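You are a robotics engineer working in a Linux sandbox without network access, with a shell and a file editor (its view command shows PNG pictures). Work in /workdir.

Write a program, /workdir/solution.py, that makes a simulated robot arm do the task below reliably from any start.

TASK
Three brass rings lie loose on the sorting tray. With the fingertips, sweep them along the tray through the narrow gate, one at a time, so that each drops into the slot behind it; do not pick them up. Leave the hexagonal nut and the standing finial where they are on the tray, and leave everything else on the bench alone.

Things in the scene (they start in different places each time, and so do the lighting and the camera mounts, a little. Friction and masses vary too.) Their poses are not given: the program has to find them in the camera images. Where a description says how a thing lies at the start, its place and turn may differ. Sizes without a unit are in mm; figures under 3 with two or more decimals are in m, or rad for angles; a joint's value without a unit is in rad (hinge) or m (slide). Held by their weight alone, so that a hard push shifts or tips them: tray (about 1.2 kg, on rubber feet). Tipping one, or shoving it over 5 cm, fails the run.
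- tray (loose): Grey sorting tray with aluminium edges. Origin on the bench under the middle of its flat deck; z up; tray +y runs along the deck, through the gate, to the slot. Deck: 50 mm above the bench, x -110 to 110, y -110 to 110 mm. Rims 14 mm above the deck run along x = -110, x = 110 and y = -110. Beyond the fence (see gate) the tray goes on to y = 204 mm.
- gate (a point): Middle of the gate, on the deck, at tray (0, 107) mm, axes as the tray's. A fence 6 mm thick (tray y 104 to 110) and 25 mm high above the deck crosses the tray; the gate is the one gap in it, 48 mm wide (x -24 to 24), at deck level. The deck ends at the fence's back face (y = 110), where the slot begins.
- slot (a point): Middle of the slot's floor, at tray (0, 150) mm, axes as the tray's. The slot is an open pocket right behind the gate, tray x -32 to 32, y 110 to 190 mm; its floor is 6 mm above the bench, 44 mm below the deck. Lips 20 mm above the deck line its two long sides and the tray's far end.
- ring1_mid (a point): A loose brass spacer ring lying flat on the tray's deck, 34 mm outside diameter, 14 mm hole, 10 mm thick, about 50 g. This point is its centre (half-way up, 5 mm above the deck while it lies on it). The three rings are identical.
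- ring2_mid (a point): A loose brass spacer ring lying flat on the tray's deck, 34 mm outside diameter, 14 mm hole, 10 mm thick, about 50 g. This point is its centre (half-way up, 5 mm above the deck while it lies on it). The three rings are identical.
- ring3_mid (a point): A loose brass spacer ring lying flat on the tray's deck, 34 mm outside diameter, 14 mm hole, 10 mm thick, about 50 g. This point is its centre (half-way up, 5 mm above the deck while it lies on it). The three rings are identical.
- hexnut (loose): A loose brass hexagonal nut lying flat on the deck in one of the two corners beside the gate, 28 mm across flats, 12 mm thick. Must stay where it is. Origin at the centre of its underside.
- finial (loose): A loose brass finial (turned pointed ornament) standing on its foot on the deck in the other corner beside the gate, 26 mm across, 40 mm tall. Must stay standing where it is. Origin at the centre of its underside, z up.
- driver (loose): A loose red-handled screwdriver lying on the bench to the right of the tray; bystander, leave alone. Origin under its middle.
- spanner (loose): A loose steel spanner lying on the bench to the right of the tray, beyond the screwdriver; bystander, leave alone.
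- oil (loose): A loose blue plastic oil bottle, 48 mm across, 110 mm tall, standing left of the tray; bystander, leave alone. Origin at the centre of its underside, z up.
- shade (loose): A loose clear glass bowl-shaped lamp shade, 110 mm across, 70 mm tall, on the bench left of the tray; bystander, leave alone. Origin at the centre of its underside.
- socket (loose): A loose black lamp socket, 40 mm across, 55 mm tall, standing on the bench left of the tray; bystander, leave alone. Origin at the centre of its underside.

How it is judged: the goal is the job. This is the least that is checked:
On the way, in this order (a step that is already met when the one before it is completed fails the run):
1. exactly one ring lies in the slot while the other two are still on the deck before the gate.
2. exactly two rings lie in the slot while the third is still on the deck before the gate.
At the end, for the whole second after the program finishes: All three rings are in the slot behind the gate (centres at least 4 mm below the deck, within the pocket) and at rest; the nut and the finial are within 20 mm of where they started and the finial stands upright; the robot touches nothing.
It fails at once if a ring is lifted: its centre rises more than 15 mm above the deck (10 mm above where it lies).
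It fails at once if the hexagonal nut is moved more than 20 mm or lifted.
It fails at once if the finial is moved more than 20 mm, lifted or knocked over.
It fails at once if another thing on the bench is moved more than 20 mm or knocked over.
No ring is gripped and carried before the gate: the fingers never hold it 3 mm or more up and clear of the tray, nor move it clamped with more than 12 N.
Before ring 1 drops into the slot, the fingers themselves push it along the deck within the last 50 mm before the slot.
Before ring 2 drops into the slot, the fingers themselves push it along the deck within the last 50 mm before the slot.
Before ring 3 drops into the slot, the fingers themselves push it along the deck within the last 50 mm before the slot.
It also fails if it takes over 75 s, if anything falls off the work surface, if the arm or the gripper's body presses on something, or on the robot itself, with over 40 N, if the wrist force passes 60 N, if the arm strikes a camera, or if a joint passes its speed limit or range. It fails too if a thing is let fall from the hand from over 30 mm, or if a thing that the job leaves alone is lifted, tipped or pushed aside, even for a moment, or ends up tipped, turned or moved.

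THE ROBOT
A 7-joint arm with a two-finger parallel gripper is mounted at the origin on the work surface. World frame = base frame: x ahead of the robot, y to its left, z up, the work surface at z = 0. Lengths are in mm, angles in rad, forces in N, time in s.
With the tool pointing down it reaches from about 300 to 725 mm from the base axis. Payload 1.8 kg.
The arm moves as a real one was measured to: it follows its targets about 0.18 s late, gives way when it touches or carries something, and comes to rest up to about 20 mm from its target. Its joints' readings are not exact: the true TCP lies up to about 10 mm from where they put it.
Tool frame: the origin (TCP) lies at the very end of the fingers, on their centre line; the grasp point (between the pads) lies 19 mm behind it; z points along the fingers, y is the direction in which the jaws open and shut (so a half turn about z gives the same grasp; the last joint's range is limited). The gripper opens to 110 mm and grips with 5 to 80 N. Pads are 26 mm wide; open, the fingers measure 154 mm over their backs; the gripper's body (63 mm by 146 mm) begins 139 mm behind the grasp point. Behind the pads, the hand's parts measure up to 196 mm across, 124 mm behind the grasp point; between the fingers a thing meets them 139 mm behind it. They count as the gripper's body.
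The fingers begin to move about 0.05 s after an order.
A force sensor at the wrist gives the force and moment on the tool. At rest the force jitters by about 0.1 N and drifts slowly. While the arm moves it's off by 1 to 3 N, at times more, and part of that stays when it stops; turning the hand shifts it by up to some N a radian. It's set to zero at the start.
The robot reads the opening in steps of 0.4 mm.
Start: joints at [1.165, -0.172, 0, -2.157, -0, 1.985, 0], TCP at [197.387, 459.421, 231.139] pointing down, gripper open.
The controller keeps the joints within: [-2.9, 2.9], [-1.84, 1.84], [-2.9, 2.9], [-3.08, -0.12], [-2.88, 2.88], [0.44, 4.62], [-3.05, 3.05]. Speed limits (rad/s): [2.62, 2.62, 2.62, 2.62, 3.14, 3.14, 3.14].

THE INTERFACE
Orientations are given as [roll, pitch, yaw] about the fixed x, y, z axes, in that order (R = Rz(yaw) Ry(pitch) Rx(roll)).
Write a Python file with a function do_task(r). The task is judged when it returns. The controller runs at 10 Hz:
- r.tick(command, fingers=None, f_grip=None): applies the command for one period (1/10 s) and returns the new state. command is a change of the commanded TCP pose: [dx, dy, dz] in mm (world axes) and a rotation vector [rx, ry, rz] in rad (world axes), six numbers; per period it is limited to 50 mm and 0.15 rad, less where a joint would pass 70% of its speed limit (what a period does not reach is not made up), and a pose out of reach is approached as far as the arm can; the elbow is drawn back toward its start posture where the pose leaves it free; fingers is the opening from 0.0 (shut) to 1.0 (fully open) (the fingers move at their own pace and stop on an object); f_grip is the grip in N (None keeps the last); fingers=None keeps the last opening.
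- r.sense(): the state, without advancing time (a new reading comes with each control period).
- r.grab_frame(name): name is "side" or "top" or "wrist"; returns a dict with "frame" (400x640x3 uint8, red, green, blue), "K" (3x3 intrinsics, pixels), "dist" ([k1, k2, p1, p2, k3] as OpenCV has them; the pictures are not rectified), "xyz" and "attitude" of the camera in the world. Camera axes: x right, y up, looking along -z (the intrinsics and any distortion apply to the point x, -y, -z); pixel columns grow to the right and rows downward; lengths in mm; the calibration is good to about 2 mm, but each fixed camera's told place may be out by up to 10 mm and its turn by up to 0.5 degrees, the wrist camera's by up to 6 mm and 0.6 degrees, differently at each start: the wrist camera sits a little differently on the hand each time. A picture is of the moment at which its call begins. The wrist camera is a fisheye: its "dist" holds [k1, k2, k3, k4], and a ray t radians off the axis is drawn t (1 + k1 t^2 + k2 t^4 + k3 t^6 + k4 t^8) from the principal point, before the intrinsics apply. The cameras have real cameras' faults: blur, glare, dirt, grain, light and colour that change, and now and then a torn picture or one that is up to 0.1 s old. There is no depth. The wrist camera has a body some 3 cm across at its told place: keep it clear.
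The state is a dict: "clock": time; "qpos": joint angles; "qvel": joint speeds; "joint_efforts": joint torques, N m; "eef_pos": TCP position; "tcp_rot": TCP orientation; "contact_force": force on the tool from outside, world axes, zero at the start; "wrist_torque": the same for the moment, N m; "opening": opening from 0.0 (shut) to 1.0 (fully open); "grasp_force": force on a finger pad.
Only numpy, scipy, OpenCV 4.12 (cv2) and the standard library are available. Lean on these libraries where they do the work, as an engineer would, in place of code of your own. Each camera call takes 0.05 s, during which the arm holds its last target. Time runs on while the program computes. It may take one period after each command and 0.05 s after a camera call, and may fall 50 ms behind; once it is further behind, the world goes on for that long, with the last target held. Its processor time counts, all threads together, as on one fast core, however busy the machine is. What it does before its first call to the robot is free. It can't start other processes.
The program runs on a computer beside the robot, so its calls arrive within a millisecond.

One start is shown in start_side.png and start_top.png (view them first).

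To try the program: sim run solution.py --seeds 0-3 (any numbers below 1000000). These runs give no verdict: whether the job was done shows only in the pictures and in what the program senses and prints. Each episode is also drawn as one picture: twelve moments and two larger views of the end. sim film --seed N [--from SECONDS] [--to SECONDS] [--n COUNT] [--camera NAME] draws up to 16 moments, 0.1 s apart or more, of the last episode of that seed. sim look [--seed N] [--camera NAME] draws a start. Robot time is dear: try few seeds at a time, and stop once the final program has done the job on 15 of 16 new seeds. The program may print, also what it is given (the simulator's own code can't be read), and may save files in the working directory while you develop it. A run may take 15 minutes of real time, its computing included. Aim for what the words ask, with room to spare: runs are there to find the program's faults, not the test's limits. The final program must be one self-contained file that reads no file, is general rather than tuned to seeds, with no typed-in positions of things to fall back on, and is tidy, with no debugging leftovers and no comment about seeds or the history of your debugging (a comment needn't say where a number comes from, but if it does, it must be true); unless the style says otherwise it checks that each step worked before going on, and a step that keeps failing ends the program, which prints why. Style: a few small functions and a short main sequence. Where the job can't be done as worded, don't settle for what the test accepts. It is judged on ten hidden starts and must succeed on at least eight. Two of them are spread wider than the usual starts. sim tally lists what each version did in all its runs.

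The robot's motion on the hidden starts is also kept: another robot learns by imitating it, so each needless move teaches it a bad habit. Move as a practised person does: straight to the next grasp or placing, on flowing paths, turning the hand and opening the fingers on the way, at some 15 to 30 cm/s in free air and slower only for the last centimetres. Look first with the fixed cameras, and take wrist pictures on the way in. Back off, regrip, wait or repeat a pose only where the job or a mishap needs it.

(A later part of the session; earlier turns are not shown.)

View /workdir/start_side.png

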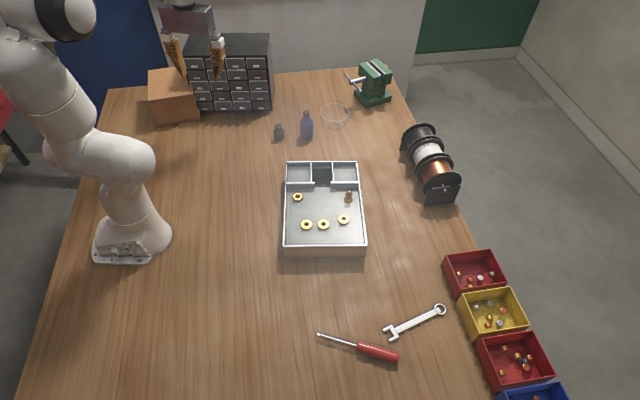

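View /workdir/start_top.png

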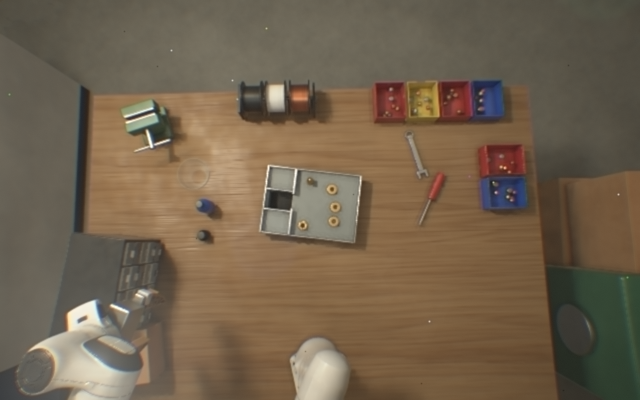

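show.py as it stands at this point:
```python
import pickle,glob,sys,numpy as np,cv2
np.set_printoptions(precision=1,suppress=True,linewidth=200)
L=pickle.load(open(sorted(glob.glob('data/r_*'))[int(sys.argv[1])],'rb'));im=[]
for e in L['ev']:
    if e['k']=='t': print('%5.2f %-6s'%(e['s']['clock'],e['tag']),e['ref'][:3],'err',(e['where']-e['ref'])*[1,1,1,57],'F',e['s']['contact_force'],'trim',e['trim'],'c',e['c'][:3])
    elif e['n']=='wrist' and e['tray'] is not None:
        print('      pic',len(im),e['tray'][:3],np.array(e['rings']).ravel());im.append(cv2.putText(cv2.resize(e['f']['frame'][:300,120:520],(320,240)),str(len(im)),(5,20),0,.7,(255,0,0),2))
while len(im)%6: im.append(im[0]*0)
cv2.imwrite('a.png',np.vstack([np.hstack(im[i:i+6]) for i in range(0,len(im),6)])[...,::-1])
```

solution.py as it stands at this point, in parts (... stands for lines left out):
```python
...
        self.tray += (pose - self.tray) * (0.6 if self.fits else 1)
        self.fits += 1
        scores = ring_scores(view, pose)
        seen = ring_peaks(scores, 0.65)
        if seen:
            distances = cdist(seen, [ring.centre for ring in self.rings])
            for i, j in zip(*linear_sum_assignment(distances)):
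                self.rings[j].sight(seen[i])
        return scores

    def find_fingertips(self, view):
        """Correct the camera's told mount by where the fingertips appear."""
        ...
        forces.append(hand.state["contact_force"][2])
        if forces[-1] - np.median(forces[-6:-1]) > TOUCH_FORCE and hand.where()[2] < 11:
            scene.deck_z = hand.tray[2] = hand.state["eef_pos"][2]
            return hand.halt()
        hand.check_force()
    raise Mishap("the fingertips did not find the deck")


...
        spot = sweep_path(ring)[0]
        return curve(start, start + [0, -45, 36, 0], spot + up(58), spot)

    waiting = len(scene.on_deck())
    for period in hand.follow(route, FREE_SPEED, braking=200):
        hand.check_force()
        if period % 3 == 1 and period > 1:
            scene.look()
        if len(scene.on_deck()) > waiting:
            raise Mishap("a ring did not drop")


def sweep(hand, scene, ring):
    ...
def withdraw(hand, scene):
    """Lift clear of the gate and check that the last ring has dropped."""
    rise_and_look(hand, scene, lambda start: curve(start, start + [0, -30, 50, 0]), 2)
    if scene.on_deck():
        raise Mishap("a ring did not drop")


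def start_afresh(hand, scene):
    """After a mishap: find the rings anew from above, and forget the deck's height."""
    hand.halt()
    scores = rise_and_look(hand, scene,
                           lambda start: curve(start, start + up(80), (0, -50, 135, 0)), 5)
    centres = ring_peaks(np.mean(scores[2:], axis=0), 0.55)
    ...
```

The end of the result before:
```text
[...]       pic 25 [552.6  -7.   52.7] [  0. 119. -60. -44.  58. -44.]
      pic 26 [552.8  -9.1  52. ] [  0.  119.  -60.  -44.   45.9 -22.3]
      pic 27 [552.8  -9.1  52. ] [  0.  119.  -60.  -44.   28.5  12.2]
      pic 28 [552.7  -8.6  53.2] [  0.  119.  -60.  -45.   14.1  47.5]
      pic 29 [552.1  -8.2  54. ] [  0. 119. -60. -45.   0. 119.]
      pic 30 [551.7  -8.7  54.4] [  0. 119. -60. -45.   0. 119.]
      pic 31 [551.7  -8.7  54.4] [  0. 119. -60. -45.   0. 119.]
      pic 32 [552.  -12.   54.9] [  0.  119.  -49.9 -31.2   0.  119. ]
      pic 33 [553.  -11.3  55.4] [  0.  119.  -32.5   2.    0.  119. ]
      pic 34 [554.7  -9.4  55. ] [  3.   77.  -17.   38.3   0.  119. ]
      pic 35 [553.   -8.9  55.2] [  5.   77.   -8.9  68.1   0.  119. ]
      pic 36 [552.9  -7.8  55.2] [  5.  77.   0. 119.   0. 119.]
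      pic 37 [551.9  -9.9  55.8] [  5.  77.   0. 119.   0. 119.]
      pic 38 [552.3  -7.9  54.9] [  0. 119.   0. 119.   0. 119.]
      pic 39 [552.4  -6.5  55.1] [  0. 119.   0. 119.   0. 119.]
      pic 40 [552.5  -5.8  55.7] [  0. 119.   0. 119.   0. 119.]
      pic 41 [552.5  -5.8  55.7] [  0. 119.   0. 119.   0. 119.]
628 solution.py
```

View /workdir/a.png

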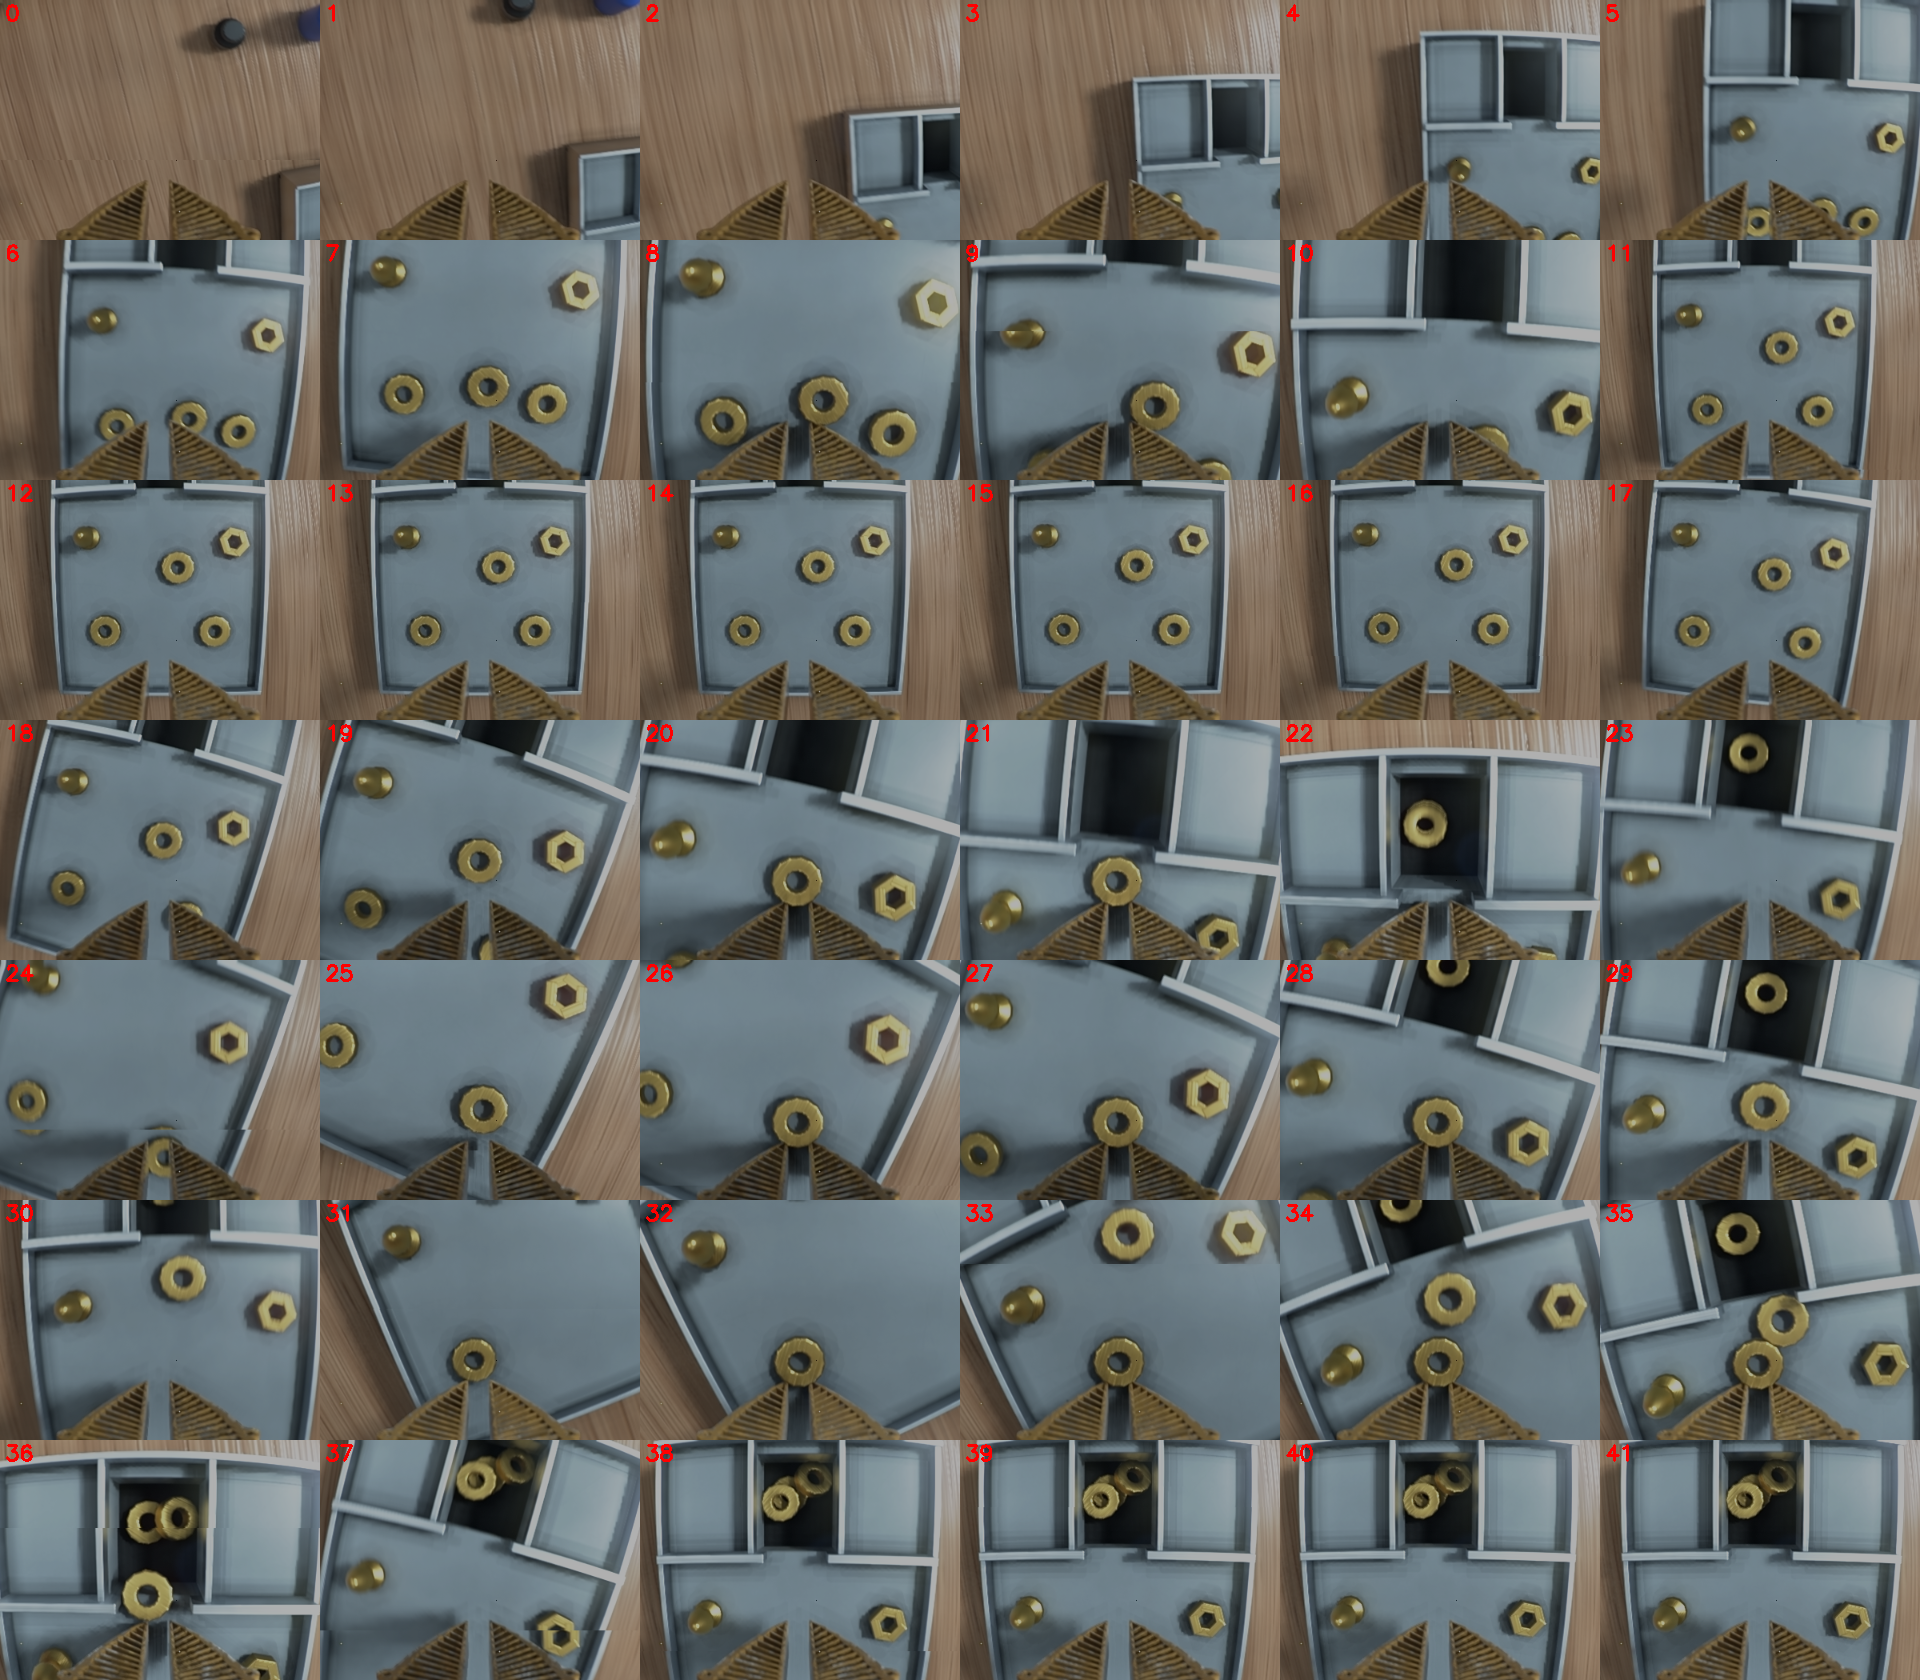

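```bash
cd /workdir; python3 - <<'E'
s=open('solution.py').read()
def rep(a,b):
    global s
    assert s.count(a)==1,a
    s=s.replace(a,b)
rep('''        seen = ring_peaks(scores, 0.65)
        if seen:
            distances = cdist(seen, [ring.centre for ring in self.rings])
            for i, j in zip(*linear_sum_assignment(distances)):
                self.rings[j].sight(seen[i])
        return scores
''','''        self.match_rings(ring_peaks(scores, 0.65))
        return scores

    def match_rings(self, seen):
        """Credit each sighting to a ring; one too many before the gate has not dropped."""
        if not seen or not self.rings:
            return
        known = [ring.centre for ring in self.rings]
        for i, j in zip(*linear_sum_assignment(cdist(seen, known))):
            if known[j][1] < DECK_END_Y:
                self.rings[j].sight(seen[i])
            elif seen[i][1] > 40:
                raise Mishap("a ring did not drop")
''')
rep('''    waiting = len(scene.on_deck())
''','')
rep('''        if len(scene.on_deck()) > waiting:
            raise Mishap("a ring did not drop")
''','')
rep('''    if scene.on_deck():
        raise Mishap("a ring did not drop")
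''','')
rep('''    hand.halt()
    scores = rise''','''    hand.halt()
    scene.rings = []
    scores = rise''')
open('solution.py','w').write(s)
E
cat solution.py; sed -i 's/p.centre.copy() for p in _O\[.s.\].rings\]/p.centre.copy() for p in _O["s"].rings]/' wrap.py; cat solution.py fault.py wrap.py > dev.py; sim run dev.py --seeds 7; sim tally | tail -2; python3 show.py -1 >/dev/null
```

View /workdir/a.png

```text
"""Sweep three brass rings, one at a time, through the tray's gate into the slot.

The jaws stay a little apart, so that the two fingertips cradle a ring from behind
without gripping it. The fixed cameras find the tray and the rings, the wrist camera
refines both on the move, and one light touch gives the height of the deck.

Paths are rows of [x, y, z, heading] in the tray's frame, with z = 0 on the deck and
heading 0 toward the gate. Lengths are in mm, angles in rad.
"""
import itertools

import cv2
import numpy as np
from scipy.interpolate import BPoly
from scipy.ndimage import gaussian_filter1d
from scipy.optimize import least_squares, linear_sum_assignment
from scipy.spatial.distance import cdist
from scipy.spatial.transform import Rotation

cv2.setNumThreads(1)

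# The tray. Each wall is the two ends of its top's centre line, and its height.
DECK_HEIGHT = 50.0
BACK_RIM_Y = -110.0
DECK_END_Y = 110.0
WALLS = [((-112.5, -112.5), (112.5, -112.5), 14),
         ((-112.5, -110), (-112.5, 100), 14), ((112.5, -110), (112.5, 100), 14),
         ((-112.5, 112), (-112.5, 195), 14), ((112.5, 112), (112.5, 195), 14),
         ((-110, 107), (-24, 107), 25), ((24, 107), (110, 107), 25),
         ((-34, 112), (-34, 195), 20), ((34, 112), (34, 195), 20)]

# The sweep.
FULL_OPENING, JAW_GAP = 110.0, 15.0
TIP_AHEAD = 13.0      # from the TCP to the fingertips' leading corners
CRADLE = 25.0         # from the TCP to the centre of a cradled ring
LANDING_GAP = 8.0     # room between the cradle and a ring while coming down
SKIM = 2.5            # fingertips above the deck
RELEASE_Y = 119.0     # where the cradle stops, over the slot
IN_SLOT = np.array([0, RELEASE_Y])
FREE_SPEED, SWEEP_SPEED, TOUCH_SPEED = 260.0, 110.0, 25.0
ACCELERATION = 500.0
TOUCH_FORCE, JAM_FORCE = 2.5, 9.0
MAX_MISHAPS = 4

# The arm: modified DH rows (a, d, alpha), and a servo model fitted to its motion.
LINKS = [(0, 333, 0), (0, 0, -np.pi / 2), (0, 316, np.pi / 2), (82.5, 0, np.pi / 2),
         (-82.5, 384, -np.pi / 2), (0, 0, np.pi / 2), (88, 0, np.pi / 2)]
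FLANGE, TCP = 107.0, 348.3
JOINT_STIFFNESS = np.diag([40, 30, 50, 25, 35, 25, 10.0])
JOINT_DAMPING = np.diag([4.2, 6.3, 5.2, 5.2, 3.2, 2.1, 1.1])
FLANGE_STIFFNESS = np.diag([400, 400, 400, 15, 15, 15.0])
FLANGE_DAMPING = np.diag([30, 30, 30, 1.6, 1.6, 1.6])
INERTIA = np.array([2.0, 1.0, 2.0, 0.4, 0.13, 0.05, 0.1])
FRICTION = np.array([0.82, 1.23, 0.71, 0.98, 0.66, 0.83, 0.41])
TORQUE_BIAS = np.array([0.14, -1.26, 0.12, 0.60, -0.13, 0.23, 0.10])
MAX_YAW = 2.7         # keeps the last joint within its range
ELBOW_RETURN = 0.85
DELAY = 0.2
LOOKAHEAD = DELAY + 0.1
GAIN, PULL, CREEP, TRIM = 0.22, 7.0, 0.011, 0.036


class Failure(Exception):
    """A step did not work and cannot be put right."""


class Mishap(Exception):
    """A step did not work; a fresh look and another try may put it right."""


# ---------------------------------------------------------------- vision

def place(pose, points):
    """Tray points in the world; pose is [x, y, z, roll, pitch, yaw] of the deck."""
    return points @ Rotation.from_euler("xyz", pose[3:]).as_matrix().T + pose[:3]


def camera_axes(view):
    return Rotation.from_euler("xyz", view["attitude"]).as_matrix() * [1, -1, -1]


def is_wrist(view):
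    return len(view["dist"]) == 4


def project(view, points):
    """Pixels of world points."""
    local = ((points - view["xyz"]) @ camera_axes(view)).reshape(-1, 1, 3)
    lens = cv2.fisheye if is_wrist(view) else cv2
    pixels, _ = lens.projectPoints(local, np.zeros(3), np.zeros(3), view["K"], view["dist"])
    return pixels.reshape(points.shape[:-1] + (2,))


def in_sight(view, pixels):
    """Which pixels lie in the picture and clear of the fingers."""
    u, v = pixels[..., 0], pixels[..., 1]
    height, width = view["frame"].shape[:2]
    seen = (u > 1) & (u < width - 2) & (v > 1) & (v < height - 2)
    if is_wrist(view):
        seen &= v < 222 + 0.75 * np.maximum(0, abs(u - width / 2) - 30)
    return seen


def plan_view(view, pose, xs, ys, z):
    """The picture redrawn on a level grid of the given frame, and its source pixels."""
    grid = np.stack(np.meshgrid(xs[::5], ys[::5], [float(z)]), -1)[:, :, 0]
    coarse = project(view, place(pose, grid)).astype(np.float32)
    pixels = cv2.warpAffine(coarse, np.diag([5.0, 5.0, 0])[:2], (len(xs), len(ys)),
                            borderMode=cv2.BORDER_REPLICATE)
    return cv2.remap(view["frame"], pixels, None, cv2.INTER_LINEAR), pixels


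def yellowness(image):
    rgb = image.astype(np.float32) + 20
    return np.log((rgb[..., 0] + rgb[..., 1]) / (2 * rgb[..., 2]))


def wall_samples():
    """Points along the wall tops, with the directions across and along each wall."""
    rows = []
    for a, b, height in WALLS:
        a, b = np.array([*a, height]), np.array([*b, height])
        length = np.linalg.norm(b - a)
        along = (b - a) / length
        rows += [(a + s * along, along[[1, 0, 2]], along) for s in np.arange(5, length - 3, 8)]
    return np.array(rows).transpose(1, 0, 2)


def tray_templates(step=4.0, half=55, middle=45.0):
    """For each turn of the tray: its origin in the template, its walls and its outline."""
    u, v = np.meshgrid(*[np.arange(-half, half + 1) * step] * 2)
    templates = []
    for yaw in np.radians(np.arange(-60, 61, 4)):
        c, s = np.cos(yaw), np.sin(yaw)
        x, y = u * c + v * s, v * c - u * s + middle
        gap = np.min([np.hypot(x - x.clip(a[0], b[0]), y - y.clip(a[1], b[1]))
                      for a, b, _ in WALLS], axis=0)
        outline = (abs(x) < 115) & (y > -115) & (y < 204)
        origin = half * step + middle * np.array([s, -c])
        templates.append((yaw, origin, np.float32(np.exp(-gap ** 2 / 32)), np.float32(outline)))
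    return templates


def ring_template():
    radius = np.hypot(*np.mgrid[-21:22, -21:22])
    return np.float32((radius - 6).clip(0, 1) * (17.5 - radius).clip(0, 1))


def fingertip_template():
    """The two wedges that the parted fingertips make in the wrist picture."""
    v, u = np.mgrid[-12:25, -50:51]
    outward = abs(u) - 0.9 * JAW_GAP
    return np.float32((outward + 0.5).clip(0, 1) * (1.6 * v + 2 - outward).clip(0, 1))


WALL_POINTS, WALL_ACROSS, WALL_ALONG = wall_samples()
TRAY_TEMPLATES = tray_templates()
RING_TEMPLATE = ring_template()
FINGERTIP_TEMPLATE = fingertip_template()
DECK_XS = DECK_YS = np.arange(-130.0, 131.0)


def search_tray(view):
    """Rough pose of the tray: a grey patch on the wood, with bright wall tops."""
    xs, ys = np.arange(140.0, 961, 4), np.arange(-480.0, 521, 4)
    image, _ = plan_view(view, np.zeros(6), xs, ys, DECK_HEIGHT + 16)
    light = np.log(image.sum(2, dtype=np.float32) + 24)
    ridges = np.minimum(cv2.morphologyEx(light, cv2.MORPH_TOPHAT, np.ones((5, 5))), 0.3)
    grey = -yellowness(image)
    found = []
    for yaw, origin, walls, outline in TRAY_TEMPLATES:
        score = (cv2.matchTemplate(ridges, walls, cv2.TM_CCOEFF_NORMED)
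                 + 0.5 * cv2.matchTemplate(grey, outline, cv2.TM_CCOEFF_NORMED))
        _, best, _, (i, j) = cv2.minMaxLoc(score)
        found.append((best, [xs[i] + origin[0], ys[j] + origin[1], DECK_HEIGHT, 0, 0, yaw]))
    return np.array(max(found)[1])


def wall_profiles(view, light, pose, reach):
    """Offsets across the walls, how much like a bright wall top each is, and which are in sight."""
    offsets = np.arange(-reach - 3, reach + 3.1, 0.5)
    centre, beside = (project(view, place(pose, WALL_POINTS + d)) for d in (0, WALL_ACROSS))
    pixels = np.float32(centre[:, None] + offsets[:, None] * (beside - centre)[:, None])
    slope = np.gradient(cv2.remap(light, pixels, None, cv2.INTER_LINEAR), axis=1)
    strip = np.sqrt((slope[:, 1:-11].clip(0) + 0.002) * ((-slope[:, 11:-1]).clip(0) + 0.002))
    seen = in_sight(view, pixels)
    return offsets[6:-6], strip, seen[:, :-12] & seen[:, 12:]


def shift_tray(view, light, pose, reach):
    """The pose slid along the tray's two axes to where most wall tops agree."""
    offsets, strip, seen = wall_profiles(view, light, pose, reach)
    votes = gaussian_filter1d(WALL_ACROSS.T[:2] @ (np.sqrt(strip) * seen), 3)
    votes /= gaussian_filter1d(WALL_ACROSS.T[:2] @ seen, 3) + 5
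    return np.r_[place(pose, np.r_[offsets[votes.argmax(1)], 0]), pose[3:]]


def fit_tray(view, guess, doubt):
    """The tray's pose fitted to its wall tops, or None if the picture does not bear it out."""
    light = np.log(cv2.GaussianBlur(np.float32(view["frame"][..., 2]), (0, 0), 0.7) + 10)
    pose = level = guess * [1, 1, 1, 0, 0, 1]
    if doubt:
        pose = level = shift_tray(view, light, level, doubt)
    prior = [0.1, 0.1, 0.1, 100, 100, 10] if is_wrist(view) else [0, 0, 0.2, 300, 300, 0]
    for reach in (6, 3.5):
        offsets, strip, seen = wall_profiles(view, light, pose, reach)
        seen = seen.all(1)
        if seen.sum() < 30:
            return None
        points, across = WALL_POINTS[seen], WALL_ACROSS[seen]
        hits, centre, beside, onward = (
            project(view, place(pose, points + d))
            for d in (offsets[strip[seen].argmax(1), None] * across, 0, across, WALL_ALONG[seen]))
        normals = (onward - centre)[:, ::-1] * [1, -1]
        normals /= (normals * (beside - centre)).sum(1, keepdims=True)

        def misses(p):
            return ((project(view, place(p, points)) - hits) * normals).sum(1)

        def residuals(p):
            return np.r_[np.arctan(misses(p) * 4 / reach) * reach / 4, (p - level) * prior]

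        pose = least_squares(residuals, pose, x_scale=[1, 1, 1, 0.01, 0.01, 0.01], max_nfev=8).x
    close = abs(misses(pose)) < (1.0 if is_wrist(view) else 1.8)
    needed = 0.65 * across.sum(0)[:2] + (3 if doubt else -2)
    return pose if all((close @ across)[:2] > needed) else None


def ring_scores(view, pose):
    """How much like a ring's centre each millimetre of the deck looks; NaN where unseen."""
    image, pixels = plan_view(view, pose, DECK_XS, DECK_YS, 6)
    x, y = np.meshgrid(DECK_XS, DECK_YS)
    yellow = yellowness(image)
    seen = in_sight(view, pixels)
    on_deck = (abs(x) < 106) & (abs(y) < 106)
    yellow = (yellow - np.median(yellow[seen & on_deck])).clip(0.03, 0.35)
    scores = np.pad(cv2.matchTemplate(yellow, RING_TEMPLATE, cv2.TM_CCOEFF_NORMED), 21)
    scores[cv2.blur(yellow, (25, 25)) < 0.05] = 0
    scores[(abs(x) > 95) | (y < -95) | (y > 107)] = 0
    scores[(abs(x) > 45) & (y > 40)] = 0    # the corners of the nut and the finial
    scores[cv2.erode(np.uint8(seen), np.ones((17, 17))) == 0] = np.nan
    return scores


def ring_peaks(scores, threshold):
    """Up to three ring centres."""
    scores, rings = np.nan_to_num(scores), []
    while len(rings) < 3 and scores.max() > threshold:
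        i, j = cv2.minMaxLoc(scores)[3]
        rings.append(np.array([DECK_XS[i], DECK_YS[j]]))
        cv2.circle(scores, (i, j), 30, 0, -1)
    return rings


def survey(r):
    """The tray's pose and the three rings, from the fixed cameras that show them."""
    for _ in range(5):
        found = []
        for view in (r.grab_frame("top"), r.grab_frame("side")):
            rough = search_tray(view)
            fitted = fit_tray(view, rough, 6)
            pose = rough if fitted is None else fitted
            scores = np.nan_to_num(ring_scores(view, pose))
            if len(ring_peaks(scores, 0.45)) == 3:
                found.append((pose, scores))
        if found:
            pose, scores = max(found, key=lambda item: item[1].max())
            x, y, *_, yaw = np.mean([p for p, _ in found if np.hypot(*(p - pose)[:2]) < 50], axis=0)
            return np.array([x, y, DECK_HEIGHT, 0, 0, yaw]), ring_peaks(scores, 0.45)
    raise Failure("the fixed cameras do not show the tray with three rings on it")


def tool_turn(state):
    return Rotation.from_euler("xyz", state["tcp_rot"])


class Ring:
    """A ring's centre on the tray: the median of its latest sightings."""

    def __init__(self, centre):
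        self.assume(centre)

    def assume(self, centre):
        self.sightings, self.centre = [centre, centre], centre

    def sight(self, centre):
        self.sightings = self.sightings[-2:] + [centre]
        self.centre = np.median(self.sightings, axis=0)


class Scene:
    """Where the tray and the rings are, kept up to date by the wrist camera."""

    def __init__(self, r):
        self.r = r
        state, view = r.sense(), r.grab_frame("wrist")
        tool = tool_turn(state).as_matrix()
        self.mount = (view["xyz"] - state["eef_pos"]) @ tool, tool.T @ camera_axes(view)
        self.mount_error = None     # of the wrist camera, in the tool's frame
        self.silhouette = np.inf    # what has been yellow in every wrist picture: the fingers
        self.deck_z = None          # the TCP's reading when it touches the deck
        self.fits = 0
        self.tray, centres = survey(r)
        self.rings = [Ring(centre) for centre in centres]

    def on_deck(self):
        return [ring for ring in self.rings if ring.centre[1] < DECK_END_Y]

    def calibrated(self):
        return self.fits >= 2 and self.mount_error is not None

    def tray_for_arm(self, tool):
        """The tray's pose as the arm's own readings have it."""
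        x, y, z = self.tray[:3] - (0 if self.mount_error is None else tool.apply(self.mount_error))
        return np.array([x, y, z if self.deck_z is None else self.deck_z, 0, 0, self.tray[5]])

    def look(self):
        """Update from a wrist picture. Returns its ring scores, or None if it was unusable."""
        state, view = self.r.sense(), self.r.grab_frame("wrist")
        if self.deck_z is None and abs(state["opening"] * FULL_OPENING - JAW_GAP) < 1:
            self.find_fingertips(view)
        pose = fit_tray(view, self.tray, 0) if self.fits >= 2 else None
        if pose is None:
            pose = fit_tray(view, self.tray, 30)
        if pose is None:
            return None
        self.tray += (pose - self.tray) * (0.6 if self.fits else 1)
        self.fits += 1
        scores = ring_scores(view, pose)
        self.match_rings(ring_peaks(scores, 0.65))
        return scores

    def match_rings(self, seen):
        """Credit each sighting to a ring; one too many before the gate has not dropped."""
        if not seen or not self.rings:
            return
        known = [ring.centre for ring in self.rings]
        for i, j in zip(*linear_sum_assignment(cdist(seen, known))):
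            if known[j][1] < DECK_END_Y:
                self.rings[j].sight(seen[i])
            elif seen[i][1] > 40:
                raise Mishap("a ring did not drop")

    def find_fingertips(self, view):
        """Correct the camera's told mount by where the fingertips appear."""
        left, top = 240, 190
        patch = cv2.blur(yellowness(view["frame"][top:top + 100, left:left + 160]), (3, 3))
        self.silhouette = np.minimum(self.silhouette, patch)
        shape = np.float32(self.silhouette - np.percentile(self.silhouette, 30)).clip(0, 0.6)
        match = cv2.matchTemplate(shape, FINGERTIP_TEMPLATE, cv2.TM_CCOEFF_NORMED)
        _, best, _, corner = cv2.minMaxLoc(match)
        if best > 0.8:
            pixel = np.array([[corner]]) + [left + 50.0, top + 12.0]
            x, y = cv2.fisheye.undistortPoints(pixel, view["K"], view["dist"]).ravel()
            eye, ray = self.mount[0], self.mount[1] @ [x, y, 1]
            self.mount_error = eye - ray * eye[2] / ray[2] - [TIP_AHEAD, 0, 0]

    def brass_in_slot(self):
        """How brassy each millimetre of the slot's mouth looks, from 0 to 1."""
        xs, ys = np.arange(-30.0, 31), np.arange(DECK_END_Y, 191)
        image, _ = plan_view(self.r.grab_frame("wrist"), self.tray, xs, ys, 0)
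        return ((yellowness(cv2.blur(image, (3, 3))) - 0.15) / 0.25).clip(0, 1)


# ---------------------------------------------------------------- motion

def jacobians(q):
    """Of the TCP in mm and of the flange in m."""
    frame, axes, origins = np.eye(4), [], []
    for (a, d, alpha), angle in zip(LINKS, q):
        link = np.eye(4)
        link[:3, :3] = Rotation.from_euler("XZ", [alpha, angle]).as_matrix()
        link[:3, 3] = [a, 0, 0] + d * link[:3, 2]
        frame = frame @ link
        axes.append(frame[:3, 2])
        origins.append(frame[:3, 3])
    return [np.c_[np.cross(axes, origins[-1] + length * axes[-1] - origins) * unit, axes].T
            for length, unit in ((TCP, 1), (FLANGE, 0.001))]


def servo_lead(q, velocity, acceleration, pull):
    """How far the target must lead the TCP to overcome damping, inertia and friction."""
    tcp, flange = jacobians(q)
    inverse = np.linalg.pinv(tcp)
    elbow = -ELBOW_RETURN * q[2] * (np.eye(7) - inverse @ tcp)[2]
    torque = ((JOINT_DAMPING + flange.T @ FLANGE_DAMPING @ flange) @ inverse @ velocity
              + INERTIA * (inverse @ acceleration) + TORQUE_BIAS
              + FRICTION * np.tanh((inverse @ (velocity + pull) + elbow) / CREEP))
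    return tcp @ np.linalg.solve(JOINT_STIFFNESS + flange.T @ FLANGE_STIFFNESS @ flange, torque)


def curve(*controls):
    """Points of a Bezier curve."""
    return BPoly(np.array(controls, float)[:, None], [0, 1])(np.linspace(0, 1, 80))


def timing(path, speed, first, last, braking):
    """Times at which to pass the path's points, entering and leaving at the given speeds."""
    steps = np.linalg.norm(np.diff(path[:, :3], axis=0), axis=1) + 1e-6
    done = np.cumsum(steps) - steps / 2
    left = steps.sum() - done
    gentle = np.minimum(left, 15)
    ramps = np.minimum(first ** 2 + 2 * ACCELERATION * done,
                       last ** 2 + 2 * braking * gentle + 2 * ACCELERATION * (left - gentle))
    return np.r_[0, np.cumsum(steps / np.minimum(speed, np.sqrt(ramps)))]


def limited(vector, length):
    return vector * min(1, length / (np.linalg.norm(vector) + 1e-9))


class Hand:
    """Makes the fingertips follow timed paths, joined end to end, in the tray's frame."""

    def __init__(self, r, scene):
        self.r, self.scene = r, scene
        self.state = r.sense()
        self.target, self.turn = np.array(self.state["eef_pos"]), tool_turn(self.state)
        self.tray = scene.tray_for_arm(self.turn)
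        self.trim = np.zeros(3)
        self.halt()

    def where(self):
        point = Rotation.from_euler("z", -self.tray[5]).apply(self.state["eef_pos"] - self.tray[:3])
        return np.r_[point, self.state["tcp_rot"][2] - self.tray[5] - np.pi / 2]

    def halt(self):
        """Drop what is left of the path."""
        self.times, self.path = np.array([self.state["clock"]]), self.where()[None]

    def pose_at(self, t):
        *point, heading = (np.interp(t, self.times, column) for column in self.path.T)
        yaw = min(heading + self.tray[5] + np.pi / 2, MAX_YAW)
        return np.r_[place(self.tray, np.array(point)), 0, 0, yaw]

    def step(self):
        """One control period."""
        state, now = self.state, self.r.sense()["clock"]
        self.tray += 0.6 * (self.scene.tray_for_arm(tool_turn(state)) - self.tray)
        before, goal, after = (self.pose_at(now + DELAY + dt) for dt in (-0.1, 0, 0.1))
        velocity, acceleration = (after - before) / 0.2, (after - 2 * goal + before) / 0.01
        error = self.pose_at(state["clock"])[:3] - state["eef_pos"]
        if np.linalg.norm(velocity[:3]) < 1.1 * SWEEP_SPEED:
            self.trim = (self.trim + TRIM * error.clip(-3, 3)).clip(-6, 6)
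        lead = servo_lead(state["qpos"], velocity, acceleration, np.r_[PULL * error, 0, 0, 0])
        turn = Rotation.from_rotvec(lead[3:]) * Rotation.from_euler("xyz", [np.pi, 0, goal[5]])
        move = limited(goal[:3] + lead[:3] + GAIN * error + self.trim - self.target, 49)
        twist = limited((turn * self.turn.inv()).as_rotvec(), 0.14)
        self.target, self.turn = self.target + move, Rotation.from_rotvec(twist) * self.turn
        self.state = self.r.tick(np.r_[move, twist], JAW_GAP / FULL_OPENING)

    def follow(self, route, speed, first=0.0, last=0.0, braking=ACCELERATION):
        """Follow route(start), asked anew each period; yields a count of the periods."""
        start, past_times, past_path = self.path[-1], self.times[-200:], self.path[-200:]
        begin = max(self.times[-1], self.r.sense()["clock"] + DELAY)
        self.times = np.r_[past_times, begin + timing(route(start), speed, first, last, braking)]
        for period in itertools.count(1):
            self.path = np.r_[past_path, route(start)]
            if self.r.sense()["clock"] + LOOKAHEAD > self.times[-1]:
                return
            self.step()
            yield period

    def check_force(self):
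        """Only the deck may bear on the fingertips, and that lightly."""
        fx, fy, fz = self.state["contact_force"]
        on_deck = self.scene.deck_z is not None and self.where()[2] < 5
        if np.hypot(fx, fy) > JAM_FORCE or fz > (25 if on_deck else JAM_FORCE):
            raise Mishap("the fingers ran into something")


# ---------------------------------------------------------------- the job

def up(height):
    return np.array([0, 0, height, 0.0])


def ahead(heading):
    return np.stack([-np.sin(heading), np.cos(heading)], -1)


def sweep_path(ring):
    """The TCP's path from the landing spot behind a ring to the gate."""
    y = ring.centre[1]
    centres = curve(ring.centre, (0, max(60 + 0.2 * y, y + 5)), (0, RELEASE_Y))
    dx, dy = np.gradient(centres, axis=0).T
    heading = 0.8 * np.arctan2(-dx, dy)     # the cradle takes up the rest of the slant
    path = np.c_[centres - CRADLE * ahead(heading), np.full(len(centres), SKIM), heading]
    gap = np.clip(path[0, 1] - BACK_RIM_Y - TIP_AHEAD - 5, 2, LANDING_GAP)
    spot = path[0] - np.r_[gap * ahead(heading[0]), 0, 0]
    return np.r_[np.linspace(spot, path[0], 9, endpoint=False), path]


def next_ring(rings):
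    """The ring whose way is clear of the others; of several, the one nearest the middle."""
    def merit(ring):
        others = [other.centre for other in rings if other is not ring]
        room = cdist(sweep_path(ring)[:, :2], others).min() if others else np.inf
        return min(room, 40) - 0.1 * abs(ring.centre[0])
    return max(rings, key=merit)


def touch_down_behind(hand, scene, ring):
    """Fly in, taking wrist pictures on the way, and feel for the deck behind the ring."""
    def route(start):
        spot = sweep_path(ring)[0]
        return curve(start, (start + spot) / 2 + up(0.4 * start[2]),
                     spot + up(0.7 * start[2]), spot + up(10))

    for period in hand.follow(route, FREE_SPEED, last=TOUCH_SPEED, braking=250):
        hand.check_force()
        x, y, z, _ = hand.where()
        if z < 70 and not scene.calibrated():
            raise Mishap("the wrist camera has not found the tray and the fingertips")
        if period % 2 == 0 and np.hypot(x, y) < 380:
            scene.look()

    forces = [hand.state["contact_force"][2]]
    for _ in hand.follow(lambda start: curve(start, sweep_path(ring)[0] - up(18)),
                         TOUCH_SPEED, TOUCH_SPEED, TOUCH_SPEED):
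        forces.append(hand.state["contact_force"][2])
        if forces[-1] - np.median(forces[-6:-1]) > TOUCH_FORCE and hand.where()[2] < 11:
            scene.deck_z = hand.tray[2] = hand.state["eef_pos"][2]
            return hand.halt()
        hand.check_force()
    raise Mishap("the fingertips did not find the deck")


def hop_behind(hand, scene, ring):
    """Arc back over the ring and come down behind it, checking that the gate is clear."""
    def route(start):
        spot = sweep_path(ring)[0]
        return curve(start, start + [0, -45, 36, 0], spot + up(58), spot)

    for period in hand.follow(route, FREE_SPEED, braking=200):
        hand.check_force()
        if period % 3 == 1 and period > 1:
            scene.look()


def sweep(hand, scene, ring):
    """Push the ring through the gate, watching that it stays in the cradle."""
    path = sweep_path(ring)
    fade = np.linspace(1, -8, len(path)).clip(0)
    misses = 0
    for period in hand.follow(lambda start: path + np.outer(fade, start - path[0]), SWEEP_SPEED):
        hand.check_force()
        tcp = hand.where()
        cradle = tcp[:2] + CRADLE * ahead(tcp[3])
        if period % 3 == 0 and period > 3 and cradle[1] < 85:
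            ring.assume(cradle)
            scores = scene.look()
            if scores is not None:
                near = np.hypot(DECK_XS - cradle[0], DECK_YS[:, None] - cradle[1]) < 14
                misses = misses + 1 if np.nan_to_num(scores)[near].max() < 0.4 else 0
            if misses == 2:
                raise Mishap("the ring slipped off the fingertips")
    ring.assume(IN_SLOT)


def rise_and_look(hand, scene, route, pictures):
    """Go up and return the ring scores of that many usable wrist pictures."""
    for _ in hand.follow(route, FREE_SPEED):
        pass
    usable = []
    for _ in range(20):
        hand.step()
        scores = scene.look()
        if scores is not None:
            usable.append(np.nan_to_num(scores))
        if len(usable) == pictures:
            return usable
    raise Failure("the wrist camera does not find the tray")


def withdraw(hand, scene):
    """Lift clear of the gate and check that the last ring has dropped."""
    rise_and_look(hand, scene, lambda start: curve(start, start + [0, -30, 50, 0]), 2)


def start_afresh(hand, scene):
    """After a mishap: find the rings anew from above, and forget the deck's height."""
    hand.halt()
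    scene.rings = []
    scores = rise_and_look(hand, scene,
                           lambda start: curve(start, start + up(80), (0, -50, 135, 0)), 5)
    centres = ring_peaks(np.mean(scores[2:], axis=0), 0.55)
    scene.rings = [Ring(centre) for centre in centres + [IN_SLOT] * (3 - len(centres))]
    scene.deck_z = None


def wait_until_still(r, scene):
    """Watch the slot until the brass in it has stopped moving."""
    before = scene.brass_in_slot()
    for _ in range(30):
        for _ in range(3):
            r.tick(np.zeros(6))
        now = scene.brass_in_slot()
        if now.sum() > 300 and np.sum(abs(now - before) > 0.5) < 40:
            return
        before = now
    raise Failure("the rings are not seen at rest in the slot")


def clear_deck(hand, scene):
    while scene.on_deck():
        ring = next_ring(scene.on_deck())
        if scene.deck_z is None:
            touch_down_behind(hand, scene, ring)
        else:
            hop_behind(hand, scene, ring)
        sweep(hand, scene, ring)
    withdraw(hand, scene)


def do_task(r):
    try:
        scene = Scene(r)
        hand = Hand(r, scene)
        for _ in range(MAX_MISHAPS):
            try:
                clear_deck(hand, scene)
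                wait_until_still(r, scene)
                print("The three rings are in the slot.")
                return
            except Mishap as mishap:
                print(f"Mishap: {mishap}.")
                start_afresh(hand, scene)
        raise Failure("too many mishaps")
    except Failure as failure:
        print(f"Stopped: {failure}.")
seed 7: ran (23.75 s)
  peaks (forces smoothed over 0.04 s; joint_speed as a share of its limit): {'wrist_N': 10.38, 'joint_speed': 0.46}
  printed:
    Mishap: the ring slipped off the fingertips.
    Mishap: a ring did not drop.
    The three rings are in the slot.
    mount [ 0.6 -0.8  0. ] deck-vis -1.3033484366328736 tray [551.8  -8.9  55.2  -0.4  -0.8  -6.1]
    data/r_1799218775006.pkl
seed 7 drawn, picture: /workdir/pics/film_15_7.png
1 run
version 9, dev.py: 1 runs, on seeds 7; peak wrist force 10 N, highest fall 16 mm, largest shift of a thing to be left alone 0 mm
The program as it stands hasn't run.
```

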